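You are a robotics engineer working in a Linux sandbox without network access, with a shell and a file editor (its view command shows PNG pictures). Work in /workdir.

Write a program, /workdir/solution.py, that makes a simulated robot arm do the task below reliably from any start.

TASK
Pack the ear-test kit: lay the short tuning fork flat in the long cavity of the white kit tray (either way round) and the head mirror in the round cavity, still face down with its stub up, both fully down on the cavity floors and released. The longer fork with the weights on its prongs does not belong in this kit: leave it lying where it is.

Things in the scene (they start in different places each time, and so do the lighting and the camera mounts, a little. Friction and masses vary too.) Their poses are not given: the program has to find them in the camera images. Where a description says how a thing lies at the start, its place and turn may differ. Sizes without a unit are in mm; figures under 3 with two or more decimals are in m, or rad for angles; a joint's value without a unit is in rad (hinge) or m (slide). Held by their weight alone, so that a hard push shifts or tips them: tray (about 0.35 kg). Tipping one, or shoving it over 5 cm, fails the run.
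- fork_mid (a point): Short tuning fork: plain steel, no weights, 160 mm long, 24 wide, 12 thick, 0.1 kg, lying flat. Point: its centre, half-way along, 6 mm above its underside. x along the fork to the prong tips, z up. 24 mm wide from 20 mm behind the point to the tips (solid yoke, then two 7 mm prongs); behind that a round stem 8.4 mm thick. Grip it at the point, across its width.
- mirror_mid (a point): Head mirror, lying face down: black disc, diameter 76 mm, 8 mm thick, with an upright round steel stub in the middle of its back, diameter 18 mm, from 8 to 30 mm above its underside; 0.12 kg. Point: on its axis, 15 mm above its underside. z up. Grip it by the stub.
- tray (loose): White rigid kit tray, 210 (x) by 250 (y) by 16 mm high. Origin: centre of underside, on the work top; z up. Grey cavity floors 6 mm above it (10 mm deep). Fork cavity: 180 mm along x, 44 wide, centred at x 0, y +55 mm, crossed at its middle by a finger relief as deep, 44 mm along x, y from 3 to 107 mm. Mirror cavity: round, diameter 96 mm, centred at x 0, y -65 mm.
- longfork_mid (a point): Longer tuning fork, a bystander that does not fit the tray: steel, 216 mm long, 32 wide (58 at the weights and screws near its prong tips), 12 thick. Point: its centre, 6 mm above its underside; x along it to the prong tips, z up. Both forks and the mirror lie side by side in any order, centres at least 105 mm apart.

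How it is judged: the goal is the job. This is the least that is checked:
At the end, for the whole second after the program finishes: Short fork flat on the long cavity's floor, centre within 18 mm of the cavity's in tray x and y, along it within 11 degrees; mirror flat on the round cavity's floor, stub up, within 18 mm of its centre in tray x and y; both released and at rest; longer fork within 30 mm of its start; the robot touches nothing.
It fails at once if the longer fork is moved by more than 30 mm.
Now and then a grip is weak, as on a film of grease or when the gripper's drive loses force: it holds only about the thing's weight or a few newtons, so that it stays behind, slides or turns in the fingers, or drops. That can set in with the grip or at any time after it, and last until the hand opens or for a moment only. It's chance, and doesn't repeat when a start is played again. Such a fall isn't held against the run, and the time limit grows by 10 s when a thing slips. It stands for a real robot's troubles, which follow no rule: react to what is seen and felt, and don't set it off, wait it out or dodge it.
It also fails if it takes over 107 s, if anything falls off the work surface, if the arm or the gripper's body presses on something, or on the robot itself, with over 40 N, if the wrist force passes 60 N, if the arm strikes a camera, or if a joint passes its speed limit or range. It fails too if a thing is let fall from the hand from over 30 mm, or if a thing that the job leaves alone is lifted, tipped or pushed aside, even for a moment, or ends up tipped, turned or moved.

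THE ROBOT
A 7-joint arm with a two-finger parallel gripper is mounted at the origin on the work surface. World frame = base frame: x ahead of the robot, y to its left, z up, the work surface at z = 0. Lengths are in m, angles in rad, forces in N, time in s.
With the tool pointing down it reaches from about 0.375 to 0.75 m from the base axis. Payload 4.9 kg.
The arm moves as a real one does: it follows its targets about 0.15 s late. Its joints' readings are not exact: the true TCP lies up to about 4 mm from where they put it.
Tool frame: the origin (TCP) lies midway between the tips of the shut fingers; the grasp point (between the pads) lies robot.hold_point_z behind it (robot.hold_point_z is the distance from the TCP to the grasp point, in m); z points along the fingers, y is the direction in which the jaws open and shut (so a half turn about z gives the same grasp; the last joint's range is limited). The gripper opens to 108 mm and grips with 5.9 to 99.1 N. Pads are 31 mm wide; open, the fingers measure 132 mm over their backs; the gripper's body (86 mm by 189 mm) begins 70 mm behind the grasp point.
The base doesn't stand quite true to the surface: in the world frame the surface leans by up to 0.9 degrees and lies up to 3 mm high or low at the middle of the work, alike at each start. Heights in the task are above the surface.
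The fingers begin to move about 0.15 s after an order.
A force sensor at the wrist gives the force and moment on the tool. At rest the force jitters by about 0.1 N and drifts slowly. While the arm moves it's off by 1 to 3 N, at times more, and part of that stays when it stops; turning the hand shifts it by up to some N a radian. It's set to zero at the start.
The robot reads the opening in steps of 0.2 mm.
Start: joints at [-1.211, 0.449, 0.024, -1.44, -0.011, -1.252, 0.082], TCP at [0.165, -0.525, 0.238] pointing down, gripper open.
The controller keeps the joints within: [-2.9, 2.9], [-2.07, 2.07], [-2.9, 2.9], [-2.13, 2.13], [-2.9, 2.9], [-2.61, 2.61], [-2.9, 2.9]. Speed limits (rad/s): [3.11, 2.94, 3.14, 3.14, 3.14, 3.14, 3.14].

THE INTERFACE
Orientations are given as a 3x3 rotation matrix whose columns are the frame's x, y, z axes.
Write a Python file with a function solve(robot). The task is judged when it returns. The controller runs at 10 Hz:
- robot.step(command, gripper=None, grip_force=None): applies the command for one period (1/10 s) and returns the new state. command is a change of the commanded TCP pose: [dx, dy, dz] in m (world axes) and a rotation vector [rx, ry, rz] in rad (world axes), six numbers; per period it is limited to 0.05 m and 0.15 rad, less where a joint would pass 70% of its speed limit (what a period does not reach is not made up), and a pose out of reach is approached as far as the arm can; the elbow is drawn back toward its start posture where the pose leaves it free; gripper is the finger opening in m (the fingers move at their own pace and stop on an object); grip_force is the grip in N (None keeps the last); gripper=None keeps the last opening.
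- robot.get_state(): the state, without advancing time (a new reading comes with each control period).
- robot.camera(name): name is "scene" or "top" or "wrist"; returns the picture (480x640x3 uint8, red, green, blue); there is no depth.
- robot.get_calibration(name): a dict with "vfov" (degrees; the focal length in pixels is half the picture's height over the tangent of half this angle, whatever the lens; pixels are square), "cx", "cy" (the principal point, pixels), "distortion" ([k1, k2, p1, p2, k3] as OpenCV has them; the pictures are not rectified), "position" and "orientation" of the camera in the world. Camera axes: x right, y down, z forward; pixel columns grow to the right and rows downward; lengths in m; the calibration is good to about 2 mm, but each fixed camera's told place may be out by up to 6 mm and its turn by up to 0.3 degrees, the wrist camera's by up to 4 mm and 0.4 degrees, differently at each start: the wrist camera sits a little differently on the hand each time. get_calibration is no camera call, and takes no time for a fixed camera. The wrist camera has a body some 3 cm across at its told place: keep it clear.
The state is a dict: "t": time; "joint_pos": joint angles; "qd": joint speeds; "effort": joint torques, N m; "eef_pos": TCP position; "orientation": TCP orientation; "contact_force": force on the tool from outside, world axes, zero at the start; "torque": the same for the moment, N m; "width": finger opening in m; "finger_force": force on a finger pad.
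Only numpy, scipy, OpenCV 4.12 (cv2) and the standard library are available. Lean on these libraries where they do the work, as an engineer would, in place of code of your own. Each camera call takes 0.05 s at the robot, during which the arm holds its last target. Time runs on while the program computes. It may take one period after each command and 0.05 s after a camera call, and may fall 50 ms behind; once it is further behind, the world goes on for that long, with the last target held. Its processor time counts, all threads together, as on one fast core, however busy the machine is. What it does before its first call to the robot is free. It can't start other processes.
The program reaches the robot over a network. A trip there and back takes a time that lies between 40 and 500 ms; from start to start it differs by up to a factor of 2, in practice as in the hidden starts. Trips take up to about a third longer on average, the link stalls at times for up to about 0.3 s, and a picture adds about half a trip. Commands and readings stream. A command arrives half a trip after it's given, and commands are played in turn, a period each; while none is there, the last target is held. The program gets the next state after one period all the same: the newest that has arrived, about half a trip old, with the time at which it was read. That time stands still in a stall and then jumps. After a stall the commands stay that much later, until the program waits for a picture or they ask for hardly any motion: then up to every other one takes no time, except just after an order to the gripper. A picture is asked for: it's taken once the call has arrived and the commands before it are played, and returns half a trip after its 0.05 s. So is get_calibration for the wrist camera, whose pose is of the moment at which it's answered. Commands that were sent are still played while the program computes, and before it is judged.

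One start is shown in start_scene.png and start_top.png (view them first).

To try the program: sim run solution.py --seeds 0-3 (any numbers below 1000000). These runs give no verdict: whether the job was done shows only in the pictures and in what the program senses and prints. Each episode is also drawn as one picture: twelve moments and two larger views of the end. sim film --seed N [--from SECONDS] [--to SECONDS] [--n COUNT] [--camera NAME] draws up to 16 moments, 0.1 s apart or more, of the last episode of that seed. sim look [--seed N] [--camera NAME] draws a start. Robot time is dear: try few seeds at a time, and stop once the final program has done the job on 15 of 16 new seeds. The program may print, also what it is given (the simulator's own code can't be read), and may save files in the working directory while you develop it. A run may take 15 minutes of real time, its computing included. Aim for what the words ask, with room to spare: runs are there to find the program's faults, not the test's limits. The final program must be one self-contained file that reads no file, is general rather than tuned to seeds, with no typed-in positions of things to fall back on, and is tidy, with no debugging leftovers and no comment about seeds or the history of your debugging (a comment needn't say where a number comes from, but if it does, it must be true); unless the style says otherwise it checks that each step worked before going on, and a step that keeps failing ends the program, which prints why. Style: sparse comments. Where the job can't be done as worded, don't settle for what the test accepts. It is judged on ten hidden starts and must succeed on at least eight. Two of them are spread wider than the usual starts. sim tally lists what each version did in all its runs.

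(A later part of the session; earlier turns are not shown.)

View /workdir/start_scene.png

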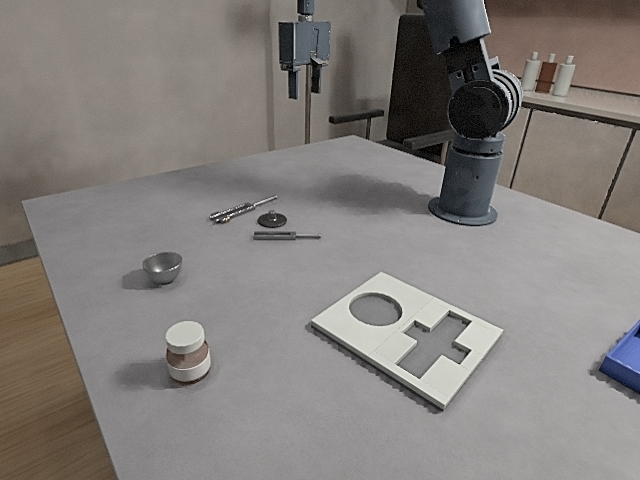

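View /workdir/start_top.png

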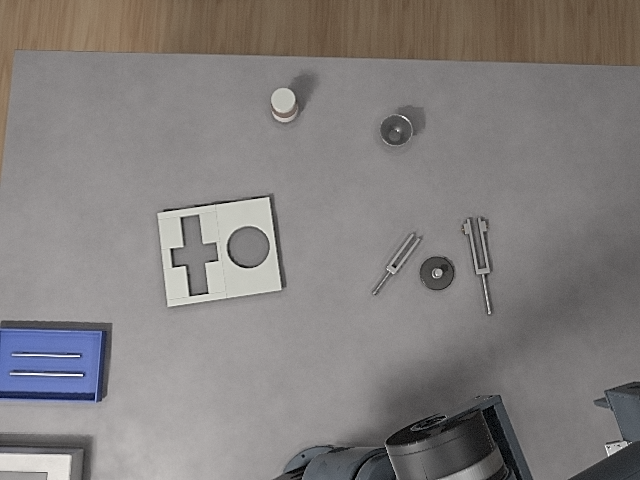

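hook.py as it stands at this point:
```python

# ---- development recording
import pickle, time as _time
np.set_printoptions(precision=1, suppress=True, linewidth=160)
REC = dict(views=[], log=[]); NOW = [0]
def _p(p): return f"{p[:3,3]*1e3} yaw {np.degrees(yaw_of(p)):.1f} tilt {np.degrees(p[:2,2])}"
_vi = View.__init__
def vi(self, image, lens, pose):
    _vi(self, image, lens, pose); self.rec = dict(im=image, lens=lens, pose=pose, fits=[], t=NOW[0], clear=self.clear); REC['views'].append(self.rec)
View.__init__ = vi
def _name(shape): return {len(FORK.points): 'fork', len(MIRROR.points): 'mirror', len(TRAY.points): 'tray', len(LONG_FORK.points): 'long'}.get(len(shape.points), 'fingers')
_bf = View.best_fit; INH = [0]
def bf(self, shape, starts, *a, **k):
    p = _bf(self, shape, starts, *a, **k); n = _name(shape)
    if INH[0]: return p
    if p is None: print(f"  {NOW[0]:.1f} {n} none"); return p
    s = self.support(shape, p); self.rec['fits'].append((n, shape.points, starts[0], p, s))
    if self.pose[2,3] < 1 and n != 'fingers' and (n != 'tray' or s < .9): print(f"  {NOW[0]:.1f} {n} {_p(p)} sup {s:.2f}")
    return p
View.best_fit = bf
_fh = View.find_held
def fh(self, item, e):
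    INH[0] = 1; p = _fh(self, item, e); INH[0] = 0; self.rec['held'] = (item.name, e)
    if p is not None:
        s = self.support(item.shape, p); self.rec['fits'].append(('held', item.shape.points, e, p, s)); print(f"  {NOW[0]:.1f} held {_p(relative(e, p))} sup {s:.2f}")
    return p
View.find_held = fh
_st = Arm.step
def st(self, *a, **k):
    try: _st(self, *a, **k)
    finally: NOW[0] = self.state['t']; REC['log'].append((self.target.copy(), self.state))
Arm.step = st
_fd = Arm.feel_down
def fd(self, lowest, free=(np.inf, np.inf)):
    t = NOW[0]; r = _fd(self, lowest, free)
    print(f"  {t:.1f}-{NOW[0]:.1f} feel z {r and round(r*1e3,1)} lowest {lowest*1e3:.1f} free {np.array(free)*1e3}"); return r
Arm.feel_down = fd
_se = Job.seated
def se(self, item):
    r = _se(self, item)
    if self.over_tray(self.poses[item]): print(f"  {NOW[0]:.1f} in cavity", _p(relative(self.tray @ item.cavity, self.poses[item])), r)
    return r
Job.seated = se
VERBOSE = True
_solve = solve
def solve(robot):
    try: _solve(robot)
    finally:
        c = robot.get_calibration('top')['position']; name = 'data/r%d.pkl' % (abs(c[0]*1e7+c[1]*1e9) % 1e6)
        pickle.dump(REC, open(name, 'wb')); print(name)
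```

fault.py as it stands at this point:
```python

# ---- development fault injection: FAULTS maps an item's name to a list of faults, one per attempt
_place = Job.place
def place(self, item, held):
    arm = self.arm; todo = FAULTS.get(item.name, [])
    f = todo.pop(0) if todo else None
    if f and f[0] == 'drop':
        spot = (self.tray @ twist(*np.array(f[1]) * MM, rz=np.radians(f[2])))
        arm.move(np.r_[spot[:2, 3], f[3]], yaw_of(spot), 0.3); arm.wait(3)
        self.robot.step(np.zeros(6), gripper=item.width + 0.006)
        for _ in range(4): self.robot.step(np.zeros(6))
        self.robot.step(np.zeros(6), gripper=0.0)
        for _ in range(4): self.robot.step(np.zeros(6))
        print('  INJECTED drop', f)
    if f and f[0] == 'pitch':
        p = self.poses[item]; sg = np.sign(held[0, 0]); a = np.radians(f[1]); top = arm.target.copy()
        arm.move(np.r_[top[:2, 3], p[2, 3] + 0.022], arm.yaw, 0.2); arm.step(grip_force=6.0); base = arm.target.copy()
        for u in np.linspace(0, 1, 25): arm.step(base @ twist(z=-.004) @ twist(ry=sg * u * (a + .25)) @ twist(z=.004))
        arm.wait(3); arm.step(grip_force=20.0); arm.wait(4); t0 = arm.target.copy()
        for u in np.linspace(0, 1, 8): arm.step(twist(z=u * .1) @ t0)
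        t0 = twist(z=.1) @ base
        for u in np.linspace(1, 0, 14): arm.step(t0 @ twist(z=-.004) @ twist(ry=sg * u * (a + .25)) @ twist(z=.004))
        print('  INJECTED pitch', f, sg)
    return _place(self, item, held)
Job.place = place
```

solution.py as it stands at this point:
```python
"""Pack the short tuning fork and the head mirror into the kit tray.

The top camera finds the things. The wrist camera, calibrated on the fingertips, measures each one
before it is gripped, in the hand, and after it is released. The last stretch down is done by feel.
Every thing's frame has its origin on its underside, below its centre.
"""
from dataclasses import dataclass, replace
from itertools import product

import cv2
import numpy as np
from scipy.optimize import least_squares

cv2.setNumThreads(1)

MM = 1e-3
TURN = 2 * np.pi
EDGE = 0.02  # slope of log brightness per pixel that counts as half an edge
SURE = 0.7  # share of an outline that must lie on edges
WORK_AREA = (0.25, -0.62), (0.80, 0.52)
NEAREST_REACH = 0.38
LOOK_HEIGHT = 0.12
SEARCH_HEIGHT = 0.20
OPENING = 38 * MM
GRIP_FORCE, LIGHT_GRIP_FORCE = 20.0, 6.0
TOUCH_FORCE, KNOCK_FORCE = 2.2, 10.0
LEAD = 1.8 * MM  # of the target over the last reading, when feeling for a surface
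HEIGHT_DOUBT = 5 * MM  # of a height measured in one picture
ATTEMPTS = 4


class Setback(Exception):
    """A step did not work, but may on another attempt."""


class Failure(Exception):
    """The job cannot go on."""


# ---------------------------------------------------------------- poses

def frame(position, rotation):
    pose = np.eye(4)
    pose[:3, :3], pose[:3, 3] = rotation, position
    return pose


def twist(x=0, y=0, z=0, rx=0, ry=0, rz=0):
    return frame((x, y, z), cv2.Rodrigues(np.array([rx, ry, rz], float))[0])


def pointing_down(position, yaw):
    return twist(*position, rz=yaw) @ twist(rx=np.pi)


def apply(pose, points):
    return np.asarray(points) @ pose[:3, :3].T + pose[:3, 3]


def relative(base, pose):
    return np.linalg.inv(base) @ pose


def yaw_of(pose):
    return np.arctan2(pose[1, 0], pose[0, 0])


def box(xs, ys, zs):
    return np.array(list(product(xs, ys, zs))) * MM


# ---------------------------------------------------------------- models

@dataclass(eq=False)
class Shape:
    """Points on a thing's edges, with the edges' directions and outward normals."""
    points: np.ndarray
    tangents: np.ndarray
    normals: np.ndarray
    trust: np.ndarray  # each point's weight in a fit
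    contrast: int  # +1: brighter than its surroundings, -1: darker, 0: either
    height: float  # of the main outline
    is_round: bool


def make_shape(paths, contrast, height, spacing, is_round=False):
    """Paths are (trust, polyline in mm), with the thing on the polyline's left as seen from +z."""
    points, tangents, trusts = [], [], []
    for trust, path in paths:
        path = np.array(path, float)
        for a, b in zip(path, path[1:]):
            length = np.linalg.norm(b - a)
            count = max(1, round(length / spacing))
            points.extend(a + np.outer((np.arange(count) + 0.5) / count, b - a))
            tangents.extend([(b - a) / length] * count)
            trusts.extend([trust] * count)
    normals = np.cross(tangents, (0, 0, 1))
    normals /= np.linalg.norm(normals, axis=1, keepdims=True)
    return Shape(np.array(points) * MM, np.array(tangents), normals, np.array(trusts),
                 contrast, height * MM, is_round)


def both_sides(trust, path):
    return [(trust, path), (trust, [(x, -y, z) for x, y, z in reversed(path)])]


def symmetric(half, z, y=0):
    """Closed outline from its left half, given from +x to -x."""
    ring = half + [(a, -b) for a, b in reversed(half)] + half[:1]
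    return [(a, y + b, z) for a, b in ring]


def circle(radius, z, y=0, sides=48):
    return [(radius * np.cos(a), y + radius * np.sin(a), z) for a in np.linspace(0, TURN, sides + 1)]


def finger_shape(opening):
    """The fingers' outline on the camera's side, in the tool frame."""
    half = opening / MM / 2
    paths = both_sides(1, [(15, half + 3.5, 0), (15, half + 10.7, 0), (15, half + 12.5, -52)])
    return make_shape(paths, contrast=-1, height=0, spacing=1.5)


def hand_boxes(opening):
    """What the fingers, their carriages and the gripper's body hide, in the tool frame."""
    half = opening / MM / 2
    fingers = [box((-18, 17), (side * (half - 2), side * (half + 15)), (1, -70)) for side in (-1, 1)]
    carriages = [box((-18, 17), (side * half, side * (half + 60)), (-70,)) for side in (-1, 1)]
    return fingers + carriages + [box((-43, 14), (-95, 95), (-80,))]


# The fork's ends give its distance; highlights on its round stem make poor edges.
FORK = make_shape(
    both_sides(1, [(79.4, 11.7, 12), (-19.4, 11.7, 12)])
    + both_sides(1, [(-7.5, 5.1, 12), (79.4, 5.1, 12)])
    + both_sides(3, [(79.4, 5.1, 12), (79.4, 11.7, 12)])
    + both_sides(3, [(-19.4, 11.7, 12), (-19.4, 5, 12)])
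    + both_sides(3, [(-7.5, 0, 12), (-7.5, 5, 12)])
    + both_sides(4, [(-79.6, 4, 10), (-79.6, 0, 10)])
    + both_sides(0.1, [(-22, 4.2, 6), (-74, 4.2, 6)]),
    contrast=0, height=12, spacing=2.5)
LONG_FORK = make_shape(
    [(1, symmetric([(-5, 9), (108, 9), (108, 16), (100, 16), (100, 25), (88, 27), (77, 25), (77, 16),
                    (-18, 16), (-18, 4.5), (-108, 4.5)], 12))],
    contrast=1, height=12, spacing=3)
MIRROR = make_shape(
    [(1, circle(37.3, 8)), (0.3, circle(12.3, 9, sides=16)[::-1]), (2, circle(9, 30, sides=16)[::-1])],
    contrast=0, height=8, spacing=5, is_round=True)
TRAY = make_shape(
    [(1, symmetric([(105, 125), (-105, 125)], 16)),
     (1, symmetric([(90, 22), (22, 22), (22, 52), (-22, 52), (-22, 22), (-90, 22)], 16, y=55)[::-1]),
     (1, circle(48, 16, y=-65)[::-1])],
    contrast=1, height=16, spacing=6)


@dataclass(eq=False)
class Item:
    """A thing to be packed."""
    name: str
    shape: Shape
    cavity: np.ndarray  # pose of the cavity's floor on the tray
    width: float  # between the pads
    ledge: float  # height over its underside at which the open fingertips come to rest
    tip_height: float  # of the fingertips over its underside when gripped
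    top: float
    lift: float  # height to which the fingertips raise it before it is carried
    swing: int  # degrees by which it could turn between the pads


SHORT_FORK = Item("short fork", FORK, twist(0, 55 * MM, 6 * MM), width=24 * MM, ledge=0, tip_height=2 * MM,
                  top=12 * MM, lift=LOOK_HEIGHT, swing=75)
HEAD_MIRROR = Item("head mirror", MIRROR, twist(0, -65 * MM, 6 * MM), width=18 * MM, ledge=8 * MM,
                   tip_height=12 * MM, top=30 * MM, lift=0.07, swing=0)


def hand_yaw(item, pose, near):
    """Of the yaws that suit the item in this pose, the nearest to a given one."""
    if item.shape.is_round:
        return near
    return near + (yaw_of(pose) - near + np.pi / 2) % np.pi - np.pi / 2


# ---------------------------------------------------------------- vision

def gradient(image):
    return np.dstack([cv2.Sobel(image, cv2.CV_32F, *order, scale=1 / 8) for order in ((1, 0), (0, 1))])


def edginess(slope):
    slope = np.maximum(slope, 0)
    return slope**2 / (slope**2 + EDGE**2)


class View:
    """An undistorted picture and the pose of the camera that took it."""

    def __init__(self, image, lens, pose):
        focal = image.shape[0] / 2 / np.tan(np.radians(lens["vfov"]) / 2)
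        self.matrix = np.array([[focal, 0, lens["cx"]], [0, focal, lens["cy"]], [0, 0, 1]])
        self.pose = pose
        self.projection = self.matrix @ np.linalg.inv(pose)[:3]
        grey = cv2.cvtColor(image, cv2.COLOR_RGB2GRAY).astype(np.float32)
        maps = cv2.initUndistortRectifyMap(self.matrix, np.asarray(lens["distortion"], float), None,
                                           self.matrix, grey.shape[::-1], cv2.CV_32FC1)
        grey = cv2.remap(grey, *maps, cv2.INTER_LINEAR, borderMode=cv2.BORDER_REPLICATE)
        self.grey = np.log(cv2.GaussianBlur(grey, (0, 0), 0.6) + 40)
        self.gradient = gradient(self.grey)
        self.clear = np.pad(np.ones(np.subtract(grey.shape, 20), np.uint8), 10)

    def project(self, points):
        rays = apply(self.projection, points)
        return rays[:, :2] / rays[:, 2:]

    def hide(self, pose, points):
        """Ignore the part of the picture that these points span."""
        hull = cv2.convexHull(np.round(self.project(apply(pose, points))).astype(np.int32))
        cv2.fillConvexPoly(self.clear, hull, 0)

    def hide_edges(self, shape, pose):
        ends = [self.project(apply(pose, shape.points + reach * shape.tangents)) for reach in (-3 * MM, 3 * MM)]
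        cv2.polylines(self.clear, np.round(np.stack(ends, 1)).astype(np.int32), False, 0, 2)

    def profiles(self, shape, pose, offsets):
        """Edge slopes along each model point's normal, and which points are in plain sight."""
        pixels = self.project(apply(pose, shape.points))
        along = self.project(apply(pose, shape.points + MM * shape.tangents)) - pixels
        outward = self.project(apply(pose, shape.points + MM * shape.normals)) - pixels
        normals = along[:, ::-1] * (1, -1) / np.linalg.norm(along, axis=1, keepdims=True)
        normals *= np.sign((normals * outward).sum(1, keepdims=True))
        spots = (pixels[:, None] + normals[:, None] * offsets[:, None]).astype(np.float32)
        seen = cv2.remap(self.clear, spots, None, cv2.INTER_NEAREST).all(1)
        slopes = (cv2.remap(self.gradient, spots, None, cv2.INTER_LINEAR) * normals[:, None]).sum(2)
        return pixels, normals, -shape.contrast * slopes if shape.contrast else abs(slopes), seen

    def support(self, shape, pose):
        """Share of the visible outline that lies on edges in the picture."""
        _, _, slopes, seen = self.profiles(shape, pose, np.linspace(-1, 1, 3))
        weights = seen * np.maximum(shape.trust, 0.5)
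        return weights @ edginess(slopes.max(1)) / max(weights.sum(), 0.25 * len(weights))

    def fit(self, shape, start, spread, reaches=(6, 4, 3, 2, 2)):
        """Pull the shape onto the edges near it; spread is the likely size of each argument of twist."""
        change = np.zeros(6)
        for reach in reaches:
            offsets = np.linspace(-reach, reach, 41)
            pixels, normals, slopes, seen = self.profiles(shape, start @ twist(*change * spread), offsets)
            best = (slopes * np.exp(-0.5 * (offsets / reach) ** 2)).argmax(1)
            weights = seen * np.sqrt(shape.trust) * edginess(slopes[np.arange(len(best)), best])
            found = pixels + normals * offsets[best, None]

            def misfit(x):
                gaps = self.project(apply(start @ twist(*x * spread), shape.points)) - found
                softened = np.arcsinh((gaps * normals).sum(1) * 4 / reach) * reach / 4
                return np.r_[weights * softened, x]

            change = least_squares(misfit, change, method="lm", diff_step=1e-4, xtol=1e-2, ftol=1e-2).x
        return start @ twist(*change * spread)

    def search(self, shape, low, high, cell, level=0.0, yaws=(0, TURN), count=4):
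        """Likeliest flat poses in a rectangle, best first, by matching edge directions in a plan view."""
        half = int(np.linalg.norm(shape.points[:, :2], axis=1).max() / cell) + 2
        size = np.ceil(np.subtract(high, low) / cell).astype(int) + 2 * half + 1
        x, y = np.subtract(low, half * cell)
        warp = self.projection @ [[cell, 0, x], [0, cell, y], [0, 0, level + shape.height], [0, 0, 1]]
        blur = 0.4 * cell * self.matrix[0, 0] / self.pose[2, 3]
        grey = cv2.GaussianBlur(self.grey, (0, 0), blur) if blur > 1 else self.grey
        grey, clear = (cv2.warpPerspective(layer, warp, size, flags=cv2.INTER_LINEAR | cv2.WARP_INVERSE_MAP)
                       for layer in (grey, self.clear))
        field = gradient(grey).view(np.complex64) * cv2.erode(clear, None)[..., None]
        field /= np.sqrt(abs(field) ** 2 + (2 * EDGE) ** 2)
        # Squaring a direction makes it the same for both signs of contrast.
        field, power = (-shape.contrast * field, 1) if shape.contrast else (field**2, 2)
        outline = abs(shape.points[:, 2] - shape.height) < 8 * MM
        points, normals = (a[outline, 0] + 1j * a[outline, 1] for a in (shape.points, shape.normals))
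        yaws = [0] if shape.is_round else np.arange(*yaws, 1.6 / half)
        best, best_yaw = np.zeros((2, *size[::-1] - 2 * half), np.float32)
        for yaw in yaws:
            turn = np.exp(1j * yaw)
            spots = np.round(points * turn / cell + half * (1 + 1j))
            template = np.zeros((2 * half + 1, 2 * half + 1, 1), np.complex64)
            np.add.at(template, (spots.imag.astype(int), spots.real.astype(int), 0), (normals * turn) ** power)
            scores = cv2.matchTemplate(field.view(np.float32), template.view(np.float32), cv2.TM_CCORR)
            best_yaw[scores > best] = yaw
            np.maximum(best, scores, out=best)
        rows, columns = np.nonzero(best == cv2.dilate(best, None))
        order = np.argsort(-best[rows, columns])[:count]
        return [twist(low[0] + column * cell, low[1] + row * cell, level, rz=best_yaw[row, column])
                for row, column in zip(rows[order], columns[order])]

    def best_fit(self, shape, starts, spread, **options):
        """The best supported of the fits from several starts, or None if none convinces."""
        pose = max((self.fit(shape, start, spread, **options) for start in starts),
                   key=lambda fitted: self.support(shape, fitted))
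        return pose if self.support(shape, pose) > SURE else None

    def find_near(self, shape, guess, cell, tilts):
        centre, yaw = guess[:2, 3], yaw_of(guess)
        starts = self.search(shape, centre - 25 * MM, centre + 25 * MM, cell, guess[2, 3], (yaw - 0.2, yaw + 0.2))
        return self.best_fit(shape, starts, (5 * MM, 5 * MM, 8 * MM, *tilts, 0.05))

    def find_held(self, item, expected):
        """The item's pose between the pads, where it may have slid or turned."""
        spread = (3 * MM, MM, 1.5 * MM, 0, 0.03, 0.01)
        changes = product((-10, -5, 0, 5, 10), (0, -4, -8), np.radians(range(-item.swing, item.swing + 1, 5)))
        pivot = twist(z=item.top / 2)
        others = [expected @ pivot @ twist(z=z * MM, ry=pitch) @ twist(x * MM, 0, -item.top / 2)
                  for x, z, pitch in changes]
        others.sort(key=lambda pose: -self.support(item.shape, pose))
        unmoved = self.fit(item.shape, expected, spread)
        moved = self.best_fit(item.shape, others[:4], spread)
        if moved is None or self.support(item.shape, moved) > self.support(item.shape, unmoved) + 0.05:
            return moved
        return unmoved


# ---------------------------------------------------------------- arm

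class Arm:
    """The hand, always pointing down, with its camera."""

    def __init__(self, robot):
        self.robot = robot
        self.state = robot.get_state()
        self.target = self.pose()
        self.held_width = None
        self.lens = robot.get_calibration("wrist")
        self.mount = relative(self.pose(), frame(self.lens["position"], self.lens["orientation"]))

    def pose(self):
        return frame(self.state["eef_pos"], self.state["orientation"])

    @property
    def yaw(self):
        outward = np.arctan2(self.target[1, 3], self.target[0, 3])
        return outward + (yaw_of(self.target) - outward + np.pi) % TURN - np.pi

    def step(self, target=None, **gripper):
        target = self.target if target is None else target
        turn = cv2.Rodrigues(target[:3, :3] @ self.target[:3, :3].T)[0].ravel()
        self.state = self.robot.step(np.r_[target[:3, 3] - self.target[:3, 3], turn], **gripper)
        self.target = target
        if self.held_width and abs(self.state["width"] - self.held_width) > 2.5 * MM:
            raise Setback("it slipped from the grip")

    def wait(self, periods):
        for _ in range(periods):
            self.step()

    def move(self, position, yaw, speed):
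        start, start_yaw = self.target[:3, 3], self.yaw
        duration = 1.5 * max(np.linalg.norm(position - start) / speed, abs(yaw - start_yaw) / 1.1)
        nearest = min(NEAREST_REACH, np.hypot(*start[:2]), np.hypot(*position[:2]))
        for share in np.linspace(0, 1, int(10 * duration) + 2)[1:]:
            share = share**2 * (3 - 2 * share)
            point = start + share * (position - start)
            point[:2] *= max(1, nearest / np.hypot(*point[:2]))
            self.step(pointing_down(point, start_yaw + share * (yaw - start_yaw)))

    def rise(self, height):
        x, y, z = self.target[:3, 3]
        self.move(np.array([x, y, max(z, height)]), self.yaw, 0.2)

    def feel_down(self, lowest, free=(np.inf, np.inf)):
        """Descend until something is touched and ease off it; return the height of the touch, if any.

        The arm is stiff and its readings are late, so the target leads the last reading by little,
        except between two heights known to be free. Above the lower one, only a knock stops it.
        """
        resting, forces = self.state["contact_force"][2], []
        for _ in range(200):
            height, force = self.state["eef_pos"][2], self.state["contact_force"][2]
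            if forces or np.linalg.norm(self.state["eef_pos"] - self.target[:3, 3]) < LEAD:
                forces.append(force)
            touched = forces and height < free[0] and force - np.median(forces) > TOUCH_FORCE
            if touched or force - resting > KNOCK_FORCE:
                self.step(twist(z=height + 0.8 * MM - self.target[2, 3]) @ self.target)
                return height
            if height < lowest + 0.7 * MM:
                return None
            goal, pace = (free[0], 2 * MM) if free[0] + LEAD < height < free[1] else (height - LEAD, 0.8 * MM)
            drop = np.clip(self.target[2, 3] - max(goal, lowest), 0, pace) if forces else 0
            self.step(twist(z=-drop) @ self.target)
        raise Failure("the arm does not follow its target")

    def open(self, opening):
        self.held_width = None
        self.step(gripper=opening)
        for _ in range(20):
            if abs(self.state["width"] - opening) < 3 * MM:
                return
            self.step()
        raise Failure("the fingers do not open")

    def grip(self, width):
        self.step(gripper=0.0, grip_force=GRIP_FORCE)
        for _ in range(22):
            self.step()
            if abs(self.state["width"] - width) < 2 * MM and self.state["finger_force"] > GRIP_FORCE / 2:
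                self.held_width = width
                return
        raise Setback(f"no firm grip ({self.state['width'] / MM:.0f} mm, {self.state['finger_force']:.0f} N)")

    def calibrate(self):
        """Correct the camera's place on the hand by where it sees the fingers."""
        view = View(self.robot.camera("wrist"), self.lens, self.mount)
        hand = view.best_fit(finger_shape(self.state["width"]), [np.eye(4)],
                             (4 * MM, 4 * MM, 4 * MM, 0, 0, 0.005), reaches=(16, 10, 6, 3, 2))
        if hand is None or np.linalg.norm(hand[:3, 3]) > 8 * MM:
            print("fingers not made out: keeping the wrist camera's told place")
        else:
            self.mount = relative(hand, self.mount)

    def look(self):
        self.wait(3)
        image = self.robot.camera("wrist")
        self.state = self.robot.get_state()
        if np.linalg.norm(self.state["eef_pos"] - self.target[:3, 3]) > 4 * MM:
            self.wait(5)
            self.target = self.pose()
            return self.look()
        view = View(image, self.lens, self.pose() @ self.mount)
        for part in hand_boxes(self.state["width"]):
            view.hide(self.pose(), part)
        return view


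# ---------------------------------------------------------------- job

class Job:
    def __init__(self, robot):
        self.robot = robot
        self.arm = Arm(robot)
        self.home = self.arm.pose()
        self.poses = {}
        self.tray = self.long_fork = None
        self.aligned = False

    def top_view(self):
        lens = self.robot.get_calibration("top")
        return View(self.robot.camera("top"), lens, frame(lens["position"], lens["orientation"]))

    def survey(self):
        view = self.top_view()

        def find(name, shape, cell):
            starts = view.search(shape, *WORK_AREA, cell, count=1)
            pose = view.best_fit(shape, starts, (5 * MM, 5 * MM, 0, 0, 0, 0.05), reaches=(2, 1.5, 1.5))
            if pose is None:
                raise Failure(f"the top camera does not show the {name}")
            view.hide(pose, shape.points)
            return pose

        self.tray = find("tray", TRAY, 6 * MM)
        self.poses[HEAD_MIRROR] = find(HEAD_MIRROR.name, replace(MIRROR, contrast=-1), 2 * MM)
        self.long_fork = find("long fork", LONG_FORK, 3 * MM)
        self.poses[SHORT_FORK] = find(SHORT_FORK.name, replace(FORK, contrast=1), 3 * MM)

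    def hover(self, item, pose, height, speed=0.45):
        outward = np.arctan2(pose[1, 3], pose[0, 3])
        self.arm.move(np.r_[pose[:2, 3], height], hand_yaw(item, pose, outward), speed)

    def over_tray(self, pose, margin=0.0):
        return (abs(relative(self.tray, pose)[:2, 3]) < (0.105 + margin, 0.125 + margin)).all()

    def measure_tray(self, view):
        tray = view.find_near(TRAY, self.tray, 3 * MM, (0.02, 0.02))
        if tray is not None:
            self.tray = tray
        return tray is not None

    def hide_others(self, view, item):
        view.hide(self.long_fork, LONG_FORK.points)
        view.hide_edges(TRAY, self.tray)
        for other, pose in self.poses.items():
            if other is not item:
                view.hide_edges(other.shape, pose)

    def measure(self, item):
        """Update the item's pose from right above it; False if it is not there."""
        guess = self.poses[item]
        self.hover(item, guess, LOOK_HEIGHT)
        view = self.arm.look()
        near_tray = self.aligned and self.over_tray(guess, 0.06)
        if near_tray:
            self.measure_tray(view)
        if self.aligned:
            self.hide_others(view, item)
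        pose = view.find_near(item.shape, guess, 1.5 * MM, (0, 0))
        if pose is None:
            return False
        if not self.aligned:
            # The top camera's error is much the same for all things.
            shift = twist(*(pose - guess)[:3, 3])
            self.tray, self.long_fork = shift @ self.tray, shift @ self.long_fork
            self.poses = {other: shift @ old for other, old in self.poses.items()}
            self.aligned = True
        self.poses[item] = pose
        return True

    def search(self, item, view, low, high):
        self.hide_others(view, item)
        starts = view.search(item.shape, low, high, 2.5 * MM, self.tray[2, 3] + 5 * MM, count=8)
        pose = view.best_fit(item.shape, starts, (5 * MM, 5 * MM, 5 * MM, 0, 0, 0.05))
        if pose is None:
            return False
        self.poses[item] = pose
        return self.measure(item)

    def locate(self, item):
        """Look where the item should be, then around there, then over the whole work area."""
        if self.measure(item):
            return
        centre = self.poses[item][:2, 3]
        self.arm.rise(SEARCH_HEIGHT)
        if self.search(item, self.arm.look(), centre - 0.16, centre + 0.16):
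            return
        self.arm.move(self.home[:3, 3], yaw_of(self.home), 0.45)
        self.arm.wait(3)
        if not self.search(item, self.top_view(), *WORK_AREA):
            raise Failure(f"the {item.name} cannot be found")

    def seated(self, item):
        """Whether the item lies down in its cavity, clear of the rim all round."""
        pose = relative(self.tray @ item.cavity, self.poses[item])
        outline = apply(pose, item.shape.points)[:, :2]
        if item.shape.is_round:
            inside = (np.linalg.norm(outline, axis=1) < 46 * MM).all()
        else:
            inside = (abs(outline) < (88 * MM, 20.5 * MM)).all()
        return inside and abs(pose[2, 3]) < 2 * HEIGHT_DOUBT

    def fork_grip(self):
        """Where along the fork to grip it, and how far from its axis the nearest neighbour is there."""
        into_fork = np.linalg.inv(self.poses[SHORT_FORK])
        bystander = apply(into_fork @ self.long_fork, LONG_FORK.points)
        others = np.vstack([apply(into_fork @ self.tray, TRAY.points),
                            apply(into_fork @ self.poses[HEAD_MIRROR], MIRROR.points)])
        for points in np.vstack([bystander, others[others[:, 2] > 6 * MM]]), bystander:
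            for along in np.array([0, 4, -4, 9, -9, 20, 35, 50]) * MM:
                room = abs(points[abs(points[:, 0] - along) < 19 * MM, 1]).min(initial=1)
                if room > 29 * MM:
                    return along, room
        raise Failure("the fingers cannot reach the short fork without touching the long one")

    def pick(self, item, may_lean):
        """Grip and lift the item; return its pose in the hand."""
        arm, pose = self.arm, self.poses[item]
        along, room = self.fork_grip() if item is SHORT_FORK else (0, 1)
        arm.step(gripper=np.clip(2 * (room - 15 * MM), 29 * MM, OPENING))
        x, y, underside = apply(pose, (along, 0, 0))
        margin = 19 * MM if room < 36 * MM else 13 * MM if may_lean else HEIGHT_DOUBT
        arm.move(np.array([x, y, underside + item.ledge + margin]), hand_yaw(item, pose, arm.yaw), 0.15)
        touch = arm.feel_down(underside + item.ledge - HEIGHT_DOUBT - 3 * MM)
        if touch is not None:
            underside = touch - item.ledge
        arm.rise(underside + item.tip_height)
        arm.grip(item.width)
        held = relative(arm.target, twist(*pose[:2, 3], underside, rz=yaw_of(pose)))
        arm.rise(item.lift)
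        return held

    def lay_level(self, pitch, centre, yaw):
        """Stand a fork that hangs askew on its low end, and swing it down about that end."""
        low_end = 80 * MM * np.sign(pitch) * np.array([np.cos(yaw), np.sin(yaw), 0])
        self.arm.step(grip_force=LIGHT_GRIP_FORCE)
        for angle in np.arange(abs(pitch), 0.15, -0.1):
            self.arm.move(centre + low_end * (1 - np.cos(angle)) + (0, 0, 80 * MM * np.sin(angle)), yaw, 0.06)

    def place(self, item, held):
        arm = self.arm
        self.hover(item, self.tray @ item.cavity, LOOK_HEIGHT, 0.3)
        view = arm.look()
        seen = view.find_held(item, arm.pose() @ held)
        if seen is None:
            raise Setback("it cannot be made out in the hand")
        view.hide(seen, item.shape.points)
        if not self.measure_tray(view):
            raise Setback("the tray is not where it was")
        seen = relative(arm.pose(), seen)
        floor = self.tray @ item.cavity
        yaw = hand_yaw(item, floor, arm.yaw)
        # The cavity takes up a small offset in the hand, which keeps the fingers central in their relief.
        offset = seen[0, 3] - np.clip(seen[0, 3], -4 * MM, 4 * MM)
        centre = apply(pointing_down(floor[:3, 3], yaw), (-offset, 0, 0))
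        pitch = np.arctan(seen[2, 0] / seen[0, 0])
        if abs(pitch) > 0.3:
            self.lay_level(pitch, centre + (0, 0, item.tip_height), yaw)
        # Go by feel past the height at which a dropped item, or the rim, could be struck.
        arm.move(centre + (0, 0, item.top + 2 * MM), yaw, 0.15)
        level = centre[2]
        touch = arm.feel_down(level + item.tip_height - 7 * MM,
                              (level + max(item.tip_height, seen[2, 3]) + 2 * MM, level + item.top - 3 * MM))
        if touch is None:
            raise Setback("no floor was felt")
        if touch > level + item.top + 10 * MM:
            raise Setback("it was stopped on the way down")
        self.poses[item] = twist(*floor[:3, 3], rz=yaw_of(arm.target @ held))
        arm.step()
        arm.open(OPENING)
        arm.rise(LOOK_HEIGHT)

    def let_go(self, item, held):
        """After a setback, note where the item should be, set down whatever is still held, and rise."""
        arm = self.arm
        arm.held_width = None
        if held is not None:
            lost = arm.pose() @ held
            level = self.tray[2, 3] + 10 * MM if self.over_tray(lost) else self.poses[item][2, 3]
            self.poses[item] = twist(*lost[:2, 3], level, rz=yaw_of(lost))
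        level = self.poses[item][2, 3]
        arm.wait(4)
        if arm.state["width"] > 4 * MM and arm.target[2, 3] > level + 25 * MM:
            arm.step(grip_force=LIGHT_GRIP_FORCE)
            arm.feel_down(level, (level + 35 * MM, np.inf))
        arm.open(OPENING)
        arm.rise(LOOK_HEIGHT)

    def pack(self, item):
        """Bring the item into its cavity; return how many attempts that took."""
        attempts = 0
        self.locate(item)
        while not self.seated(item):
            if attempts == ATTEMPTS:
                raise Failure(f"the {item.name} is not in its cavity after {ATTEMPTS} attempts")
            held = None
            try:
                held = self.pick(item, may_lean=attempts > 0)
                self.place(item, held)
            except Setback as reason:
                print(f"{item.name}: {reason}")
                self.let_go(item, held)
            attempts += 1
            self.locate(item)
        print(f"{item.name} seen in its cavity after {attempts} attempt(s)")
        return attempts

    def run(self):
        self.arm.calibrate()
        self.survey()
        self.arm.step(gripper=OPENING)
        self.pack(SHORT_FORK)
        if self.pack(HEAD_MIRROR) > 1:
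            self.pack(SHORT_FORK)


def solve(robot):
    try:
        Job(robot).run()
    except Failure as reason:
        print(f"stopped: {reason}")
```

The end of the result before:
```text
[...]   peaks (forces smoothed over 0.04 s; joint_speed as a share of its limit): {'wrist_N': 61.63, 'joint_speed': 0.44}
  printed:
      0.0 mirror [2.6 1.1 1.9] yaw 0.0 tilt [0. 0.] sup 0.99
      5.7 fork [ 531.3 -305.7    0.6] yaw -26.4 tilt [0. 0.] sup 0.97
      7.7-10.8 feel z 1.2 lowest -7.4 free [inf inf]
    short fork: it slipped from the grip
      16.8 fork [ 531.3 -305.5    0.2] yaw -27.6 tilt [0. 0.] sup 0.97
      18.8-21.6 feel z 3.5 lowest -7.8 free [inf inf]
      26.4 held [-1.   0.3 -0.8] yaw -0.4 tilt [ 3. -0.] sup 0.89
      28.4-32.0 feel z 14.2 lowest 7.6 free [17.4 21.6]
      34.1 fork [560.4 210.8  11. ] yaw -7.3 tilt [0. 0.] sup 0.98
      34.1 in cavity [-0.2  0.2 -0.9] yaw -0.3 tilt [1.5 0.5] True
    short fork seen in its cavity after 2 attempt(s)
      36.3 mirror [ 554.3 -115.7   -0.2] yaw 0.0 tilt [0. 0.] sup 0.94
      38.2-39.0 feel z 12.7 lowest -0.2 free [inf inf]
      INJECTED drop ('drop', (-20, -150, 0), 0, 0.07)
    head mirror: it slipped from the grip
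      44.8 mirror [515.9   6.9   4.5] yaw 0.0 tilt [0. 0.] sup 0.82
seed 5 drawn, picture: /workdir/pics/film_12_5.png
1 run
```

```bash
cd /workdir; ls -lt data | head -4; sim film --seed 5 --from 10.5 --to 22 --n 12 --camera wrist; sim film --seed 5 --from 37.5 --to 47.1 --n 12 --camera wrist
```

```text
total 65340
-rw-r--r-- 1 agent agent 10254569 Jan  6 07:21 r508071.pkl
-rw-r--r-- 1 agent agent 10234696 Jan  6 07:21 r331877.pkl
-rw-r--r-- 1 agent agent 10191148 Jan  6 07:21 r838054.pkl
picture: /workdir/pics/part_1_5.png
picture: /workdir/pics/part_2_5.png
```

View /workdir/pics/part_1_5.png

View /workdir/pics/part_2_5.png

```bash
cd /workdir; python3 - <<'E'
import pickle,numpy as np,glob
# force noise while creeping, per recording
for f in ('r508071','r331877','r838054','r431867'):
    L=pickle.load(open(f'data/{f}.pkl','rb'))['log']
    for i in range(3,len(L)-8):
        T,s=L[i]; Tp,sp=L[i-1]
        e=np.linalg.norm(s['eef_pos']-T[:3,3]); ep=np.linalg.norm(sp['eef_pos']-Tp[:3,3])
        if e<.0018<=ep and T[2,3]<.05 and L[i-8][1]['eef_pos'][2]>.045: print(f,round(s['t'],1),np.round([q[1]['contact_force'][2] for q in L[i-2:i+9]],1))
E
```

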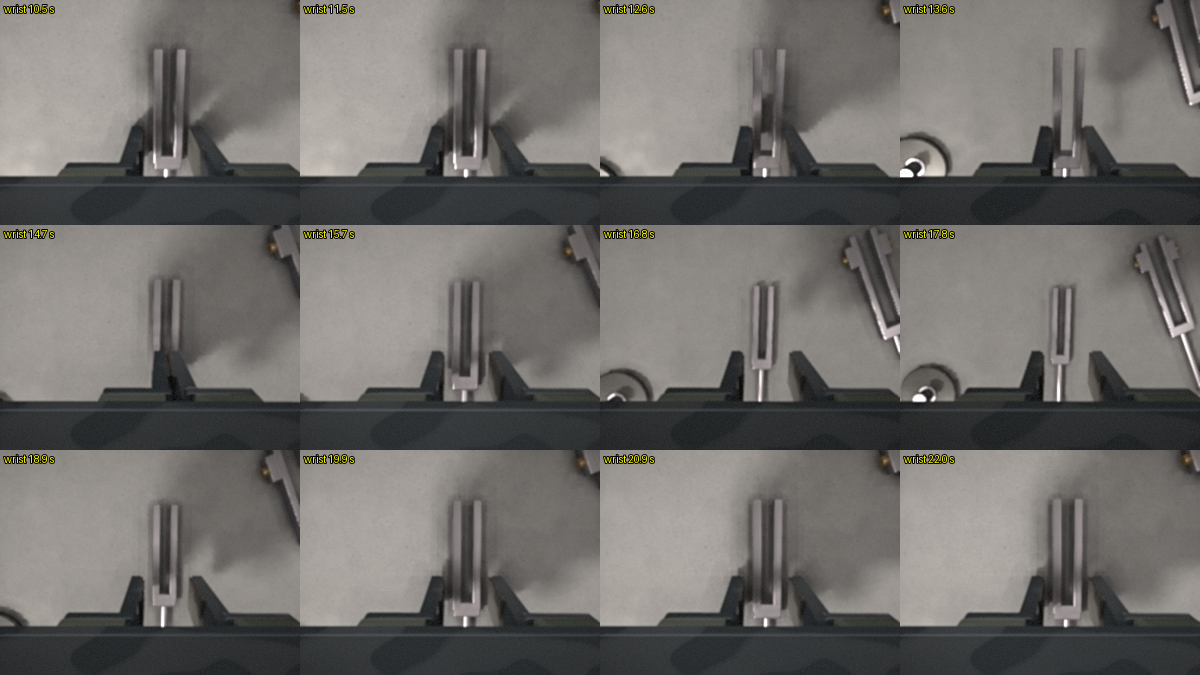

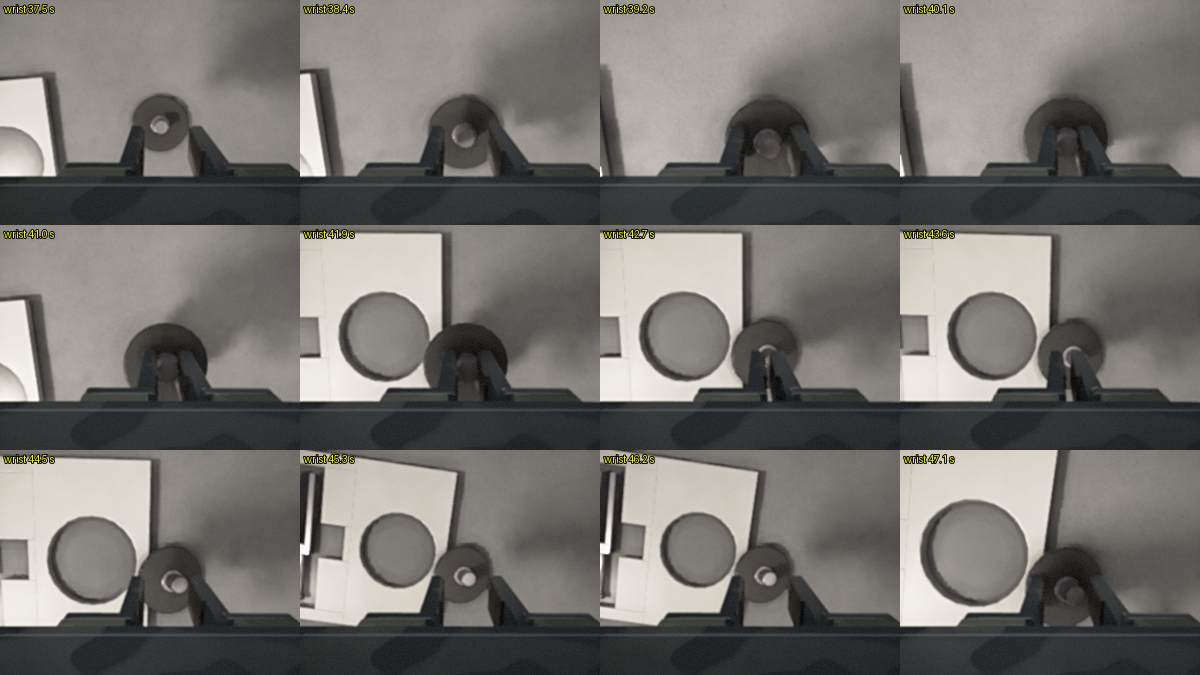

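```text
r508071 11.0 [-0.4 -0.3 -0.2  0.   0.2  0.3  0.1  0.1  0.2  0.3  0.4]
r508071 11.4 [0.  0.2 0.3 0.1 0.1 0.2 0.3 0.4 0.3 0.1 0. ]
r508071 22.1 [-1.6 -1.2 -0.8 -1.1 -1.  -1.1 -1.  -1.  -1.  -1.  -1. ]
r508071 37.5 [-0.  -0.5 -0.1  0.   0.   0.3  0.4  0.2  0.3  0.4  0.2]
r508071 51.5 [-1.4 -1.4 -1.6 -1.  -1.1 -1.1 -0.8 -1.1 -1.2 -1.  -0.9]
r331877 11.5 [-0.3 -0.3 -0.1  0.  -0.1  0.1  0.2 -0.1  0.   0.   0.1]
r331877 20.4 [-1.  -1.4 -0.9 -0.3 -0.7 -0.7 -0.5 -0.5 -0.6 -0.6 -0.7]
r331877 35.1 [ 0.4 -1.2 -0.4 -0.1 -0.  -0.1  0.2 -0.   0.3  0.3  0.1]
r331877 48.6 [-1.9 -2.  -1.6 -1.4 -1.1 -1.2 -1.1 -1.  -1.  -1.  -1.4]
r838054 9.1 [-0.5 -1.1 -0.2 -0.1 -0.3 -0.1 -0.2 -0.3  0.  -0.3 -0.4]
r838054 18.6 [-1.  -1.8 -1.2 -1.2 -1.  -0.9 -0.9 -0.7 -0.8 -0.9 -1. ]
r838054 31.1 [ 0.  -0.5 -0.7 -0.6  0.  -0.  -0.2 -0.2 -0.1 -0.2 -0.1]
r838054 43.2 [-1.7 -1.8 -2.1 -1.6 -1.6 -1.5 -1.7 -1.5 -1.7 -1.7 -1.6]
r431867 8.4 [-0.5 -0.5 -0.2  0.1  0.1  0.2  0.2  0.3  0.2  0.5  0.2]
r431867 19.1 [-1.9 -1.5 -1.3 -1.  -1.1 -1.1 -1.  -1.1 -0.9 -1.1 -1.1]
r431867 31.0 [-0.7 -0.1  0.3  0.5  0.3  0.3  0.2 -0.1  0.1  0.   0.1]
r431867 41.8 [-1.6 -1.8 -1.8 -1.  -1.1 -1.2 -1.1 -1.2 -1.2 -1.  -0.9]
```

```bash
cd /workdir; python3 - <<'E'
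s=open('solution.py').read()
def rep(a,b):
    global s
    assert s.count(a)==1,a; s=s.replace(a,b)
def between(a,b,new):
    global s
    i=s.index(a); j=s.index(b,i); s=s[:i]+new+s[j:]
rep("from scipy.optimize import least_squares\n","from scipy.optimize import least_squares\nfrom scipy.spatial.distance import cdist\n")
rep("TOUCH_FORCE, KNOCK_FORCE = 2.2, 10.0","LIGHT_TOUCH, FIRM_TOUCH, KNOCK = 2.2, 5.5, 12.0")
rep("HEIGHT_DOUBT = 5 * MM  # of a height measured in one picture\n","HEIGHT_DOUBT = 5 * MM  # of a height that has not been felt\nLEVEL = 0.07  # lean up to which a thing counts as lying flat\n")
rep('''def box(xs''','''def lean_of(pose):
    return np.arcsin(np.hypot(*pose[:2, 2]))


def about(height, change):
    """The change, made about a point on the z axis."""
    return twist(z=height) @ change @ twist(z=-height)


def box(xs''')
rep("swing=0)","swing=30)")
between("def hand_yaw","# ---------------------------------------------------------------- vision",'''def hand_yaw(item, pose, near):
    """The nearest yaw at which the jaws close across the fork, or across a mirror's lean."""
    if not item.shape.is_round:
        along = yaw_of(pose)
    elif lean_of(pose) > LEVEL:
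        along = np.arctan2(pose[1, 2], pose[0, 2])
    else:
        return near
    return near + (along - near + np.pi / 2) % np.pi - np.pi / 2


''')
between("    def best_fit","# ---------------------------------------------------------------- arm",'''    def best_fit(self, shape, starts, spread, **options):
        """The best supported fit from the most promising starts, or None if none convinces."""
        def support(pose):
            return self.support(shape, pose)

        pose = max((self.fit(shape, start, spread, **options) for start in sorted(starts, key=support)[-6:]),
                   key=support)
        return pose if support(pose) > SURE else None

    def prefer(self, shape, plain, unusual):
        """The plain pose, unless the unusual one fits clearly better."""
        if plain is None or unusual is None:
            return unusual if plain is None else plain
        return unusual if self.support(shape, unusual) > self.support(shape, plain) + 0.05 else plain

    def find_near(self, shape, guess, cell, tilt=0.0):
        centre, yaw = guess[:2, 3], yaw_of(guess)
        starts = self.search(shape, centre - 25 * MM, centre + 25 * MM, cell, guess[2, 3], (yaw - 0.2, yaw + 0.2))
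        return self.find_from(shape, starts, tilt)

    def find_from(self, shape, starts, tilt=0.0):
        if not shape.is_round:
            return self.best_fit(shape, starts, (5 * MM, 5 * MM, 8 * MM, tilt, tilt, 0.05))
        # The mirror's bevelled rim is no measure of its distance, but its stub shows how it leans.
        leans = [about(shape.height, twist(rx=rx, ry=ry)) for rx, ry in product(np.linspace(-0.42, 0.42, 13), repeat=2)]
        flat = self.best_fit(shape, starts, (5 * MM, 5 * MM, 0, 0, 0, 0))
        leaning = self.best_fit(shape, [start @ lean for start in starts[:3] for lean in leans],
                                (5 * MM, 5 * MM, MM, 0.1, 0.1, 0))
        return self.prefer(shape, flat, leaning)

    def find_held(self, item, hand, held):
        """The item's pose between the pads, where it may have slid or turned."""
        spread = (3 * MM, MM, 1.5 * MM, 0, 0.03, 0.01)
        changes = product(range(-10, 11, 5), range(-10, 6, 5), np.radians(range(-item.swing, item.swing + 1, 5)))
        moved = [hand @ about(-4 * MM, twist(x * MM, 0, z * MM, ry=pitch)) @ held for x, z, pitch in changes]
        return self.prefer(item.shape, self.best_fit(item.shape, [hand @ held], spread),
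                           self.best_fit(item.shape, moved, spread))


''')
rep("free=(np.inf, np.inf)):","free=(-np.inf, -np.inf)):")
rep("Above the lower one, only a knock stops it.","Below those, a light touch is enough.")
rep('''            touched = forces and height < free[0] and force - np.median(forces) > TOUCH_FORCE
            if touched or force - resting > KNOCK_FORCE:
''','''            enough = LIGHT_TOUCH if height < free[0] else FIRM_TOUCH
            if force - resting > KNOCK or forces and force - np.median(forces) > enough:
''')
rep('''        self.tray = self.long_fork = None
        self.aligned = False
''','''        self.tray = self.long_fork = None
        self.table_spot = None  # the first point of the work surface that the wrist camera measured
''')
between("    def over_tray","    def hide_others",'''    def over_tray(self, points, margin=0.0):
        local = apply(np.linalg.inv(self.tray), np.atleast_2d(points))[:, :2]
        return (abs(local) < (0.105 + margin, 0.125 + margin)).all(1).any()

    def table_level(self, point):
        """Height of the work surface, which leans a little, from the first spot and the tray."""
        span = self.tray[:3, 3] - self.table_spot
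        share = (point[:2] - self.table_spot[:2]) @ span[:2] / (span[:2] @ span[:2] + 0.005)
        return self.table_spot[2] + share * span[2]

    def laid_down(self, pose):
        """The pose set flat, at about the height at which a thing would lie there."""
        point = pose[:3, 3]
        return twist(*point[:2], self.table_level(point) + 8 * MM * self.over_tray(point), rz=yaw_of(pose))

    def measure_tray(self, view):
        tray = view.find_near(TRAY, self.tray, 3 * MM, tilt=0.02)
        if tray is not None:
            self.tray = tray
        return tray is not None

''')
between("    def measure(self","    def locate",'''    def measure(self, item):
        """Update the item's pose from right above it; False if it is not there."""
        guess = self.poses[item]
        self.hover(item, guess, LOOK_HEIGHT)
        view = self.arm.look()
        if self.table_spot is not None:
            if self.over_tray(guess[:3, 3], 0.06):
                self.measure_tray(view)
            self.hide_others(view, item)
            guess = self.laid_down(guess)
        pose = view.find_near(item.shape, guess, 1.5 * MM)
        if pose is None:
            return False
        if self.table_spot is None:
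            # The top camera's error is much the same for all things.
            shift = twist(*(pose - guess)[:3, 3])
            self.tray, self.long_fork = shift @ self.tray, shift @ self.long_fork
            self.poses = {other: shift @ old for other, old in self.poses.items()}
            self.table_spot = pose[:3, 3]
        self.poses[item] = pose
        return True

    def search(self, item, view, low, high):
        self.hide_others(view, item)
        starts = view.search(item.shape, low, high, 2.5 * MM, self.tray[2, 3] + 4 * MM, count=6)
        pose = view.find_from(item.shape, starts)
        if pose is None:
            return False
        self.poses[item] = pose
        return self.measure(item)

''')
between("    def seated","    def fork_grip",'''    def seated(self, item):
        """Whether the item lies flat within its cavity's outline, at the height of the floor."""
        pose = relative(self.tray @ item.cavity, self.poses[item])
        outline = apply(pose, item.shape.points)[:, :2]
        if item.shape.is_round:
            inside = (np.linalg.norm(outline, axis=1) < 48.5 * MM).all()
        else:
            inside = (abs(outline) < (90 * MM, 22.5 * MM)).all()
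        return inside and abs(pose[2, 3]) < HEIGHT_DOUBT and lean_of(pose) < LEVEL

    def lies_free(self, item):
        """Whether the item is clear of all that it could be resting on."""
        outlines = {other: apply(pose, other.shape.points) for other, pose in self.poses.items()}
        outline = outlines.pop(item)
        others = np.vstack([apply(self.long_fork, LONG_FORK.points), *outlines.values()])
        return not self.over_tray(outline, 4 * MM) and cdist(outline[:, :2], others[:, :2]).min() > 4 * MM

''')
between("    def pick","    def place",'''    def pick(self, item):
        """Grip and lift the item; return its pose in the hand."""
        arm, pose = self.arm, self.poses[item]
        along, room = self.fork_grip() if item is SHORT_FORK else (0, np.inf)
        arm.step(gripper=np.clip(2 * (room - 15 * MM), 29 * MM, OPENING))
        x, y, _ = apply(pose, (along, 0, 0.7 * item.top))
        yaw = hand_yaw(item, pose, arm.yaw)
        if self.lies_free(item) and room > 36 * MM:
            lowest = highest = pose[2, 3]
        else:
            lowest = self.table_level(pose[:3, 3])
            highest = lowest + TRAY.height + 16 * MM * np.sin(lean_of(pose))
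        arm.move(np.array([x, y, highest + item.ledge + HEIGHT_DOUBT]), yaw, 0.15)
        touch = arm.feel_down(lowest + item.ledge - HEIGHT_DOUBT - 3 * MM)
        if touch is None:
            raise Setback("nothing was felt under the fingertips")
        underside = touch - item.ledge
        arm.rise(underside + item.tip_height)
        arm.grip(item.width)
        pitch = np.arcsin(pose[:2, 2] @ (np.cos(yaw), np.sin(yaw)))
        lying = twist(*pose[:2, 3], underside, rz=yaw if item.shape.is_round else yaw_of(pose)) @ twist(ry=pitch)
        held = relative(arm.target, lying)
        arm.rise(item.lift)
        return held

    def lay_level(self, item, pitch, centre, yaw):
        """Stand an item that hangs askew on its low end, and swing it down about that end."""
        radius = item.shape.points[:, 0].max()
        low_end = np.sign(pitch) * np.array([np.cos(yaw), np.sin(yaw), 0])
        for angle in np.arange(abs(pitch), 0.15, -0.1):
            self.arm.move(centre + radius * (low_end * (1 - np.cos(angle)) + (0, 0, np.sin(angle))), yaw, 0.06)

''')
rep("view.find_held(item, arm.pose() @ held)","view.find_held(item, arm.pose(), held)")
rep("self.lay_level(pitch,","self.lay_level(item, pitch,")
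between("    def let_go","    def pack",'''    def let_go(self, item, held):
        """After a setback, note where the item should be, set down whatever is still held, and rise."""
        arm = self.arm
        arm.held_width = None
        if held is not None:
            self.poses[item] = self.laid_down(arm.pose() @ held)
        level = self.poses[item][2, 3]
        arm.wait(6)
        if arm.state["width"] < 4 * MM:
            arm.rise(LOOK_HEIGHT)
        elif arm.target[2, 3] > level + item.tip_height + 20 * MM:
            arm.step(grip_force=LIGHT_GRIP_FORCE)
            arm.feel_down(level + item.tip_height, (level + item.top + 10 * MM, np.inf))
        arm.open(OPENING)
        arm.rise(LOOK_HEIGHT)

''')
rep("self.pick(item, may_lean=attempts > 0)","self.pick(item)")
open('solution.py','w').write(s)

h=open('hook.py').read()
h=h.replace("def fd(self, lowest, free=(np.inf, np.inf))","def fd(self, lowest, free=(-np.inf, -np.inf))")
h=h.replace("def fh(self, item, e):\n    INH[0] = 1; p = _fh(self, item, e)","def fh(self, item, hand, held):\n    e = hand @ held; INH[0] = 1; p = _fh(self, item, hand, held)")
h=h.replace("self.over_tray(self.poses[item])","self.over_tray(self.poses[item][:3,3])")
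a=h.index("_bf = View.best_fit"); b=h.index("_fh = View.find_held")
h=h[:a]+'''_ff = View.find_from; INH = [0]
def ff(self, shape, starts, *a, **k):
    p = _ff(self, shape, starts, *a, **k); n = _name(shape)
    if p is None: print(f"  {NOW[0]:.1f} {n} none"); return p
    s = self.support(shape, p); self.rec['fits'].append((n, shape.points, starts[0], p, s))
    if n != 'tray' or s < .9: print(f"  {NOW[0]:.1f} {n} {_p(p)} sup {s:.2f}")
    return p
View.find_from = ff
NAME = []
def dump(robot):
    if not NAME: c = robot.get_calibration('top')['position']; NAME.append('data/r%d.pkl' % (abs(c[0]*1e7+c[1]*1e9) % 1e6)); print(NAME[0])
    pickle.dump(REC, open(NAME[0], 'wb'))
_lo = Job.locate
def lo(self, item):
    try: _lo(self, item)
    finally: dump(self.robot)
Job.locate = lo
'''+h[b:]
h=h[:h.index("    finally:\n        c = robot")]+"    finally: dump(robot)\n"
open('hook.py','w').write(h)
f=open('fault.py').read()
f=f.replace("for _ in range(4): self.robot.step(np.zeros(6))\n        print","for _ in range(7): self.robot.step(np.zeros(6))\n        print")
open('fault.py','w').write(f)
E
cat > mk.sh <<'E'
(cat solution.py hook.py; echo "FAULTS = $1"; cat fault.py) > dev.py
E
sh mk.sh "{'short fork':[('drop',(10,20,0),35,.11)]}"; sim run dev.py --seeds 3
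sh mk.sh "{'short fork':[('pitch',50)],'head mirror':[('drop',(-20,-150,0),0,.07)]}"; sim run dev.py --seeds 5
```

```text
seed 3: ran (53.88 s, 3.19 s of it while the program computed)
  peaks (forces smoothed over 0.04 s; joint_speed as a share of its limit): {'wrist_N': 31.9, 'joint_speed': 0.31}
  printed:
      7.1 fork [ 497.8 -419.2   -1.8] yaw 34.8 tilt [0. 0.] sup 0.89
    data/r183916.pkl
      9.5-12.9 feel z -0.0 lowest -9.8 free [-inf -inf]
      INJECTED drop ('drop', (10, 20, 0), 35, 0.11)
    short fork: it slipped from the grip
      21.9 fork none
      24.0 fork [603.1 174.3   6.5] yaw 1.8 tilt [0. 0.] sup 0.90
      26.5 fork [605.8 180.1  12.4] yaw 2.1 tilt [0. 0.] sup 0.95
      26.5 in cavity [-5.4  9.3  0.1] yaw -0.1 tilt [0.7 0.7] True
    short fork seen in its cavity after 1 attempt(s)
      29.1 mirror [ 521.2 -145.1    1.8] yaw 0.0 tilt [0. 0.] sup 0.94
      31.4-35.6 feel z 10.5 lowest 1.8 free [-inf -inf]
      38.6 held [1.1 0.5 0.9] yaw 0.0 tilt [-1.4 -0. ] sup 0.94
      40.6-48.9 feel z 22.5 lowest 17.8 free [26.8 39.8]
      51.1 mirror [618.6  51.   13.6] yaw 0.0 tilt [0. 0.] sup 0.90
      51.1 in cavity [1.6 0.6 1.5] yaw -2.2 tilt [0.9 0.6] True
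    head mirror seen in its cavity after 1 attempt(s)
seed 3 drawn, picture: /workdir/pics/film_13_3.png
1 run
seed 5: stopped at 16.44 s: the force at the wrist passed 60 N (16.44 s, 2.4 s of it while the program computed)
  peaks (forces smoothed over 0.04 s; joint_speed as a share of its limit): {'wrist_N': 61.39, 'joint_speed': 0.7}
  printed:
      5.8 fork [ 531.2 -305.7    0.5] yaw -26.4 tilt [0. 0.] sup 0.97
    data/r503463.pkl
      7.9-11.1 feel z 1.2 lowest -7.5 free [-inf -inf]
seed 5 drawn, picture: /workdir/pics/film_14_5.png
1 run
```

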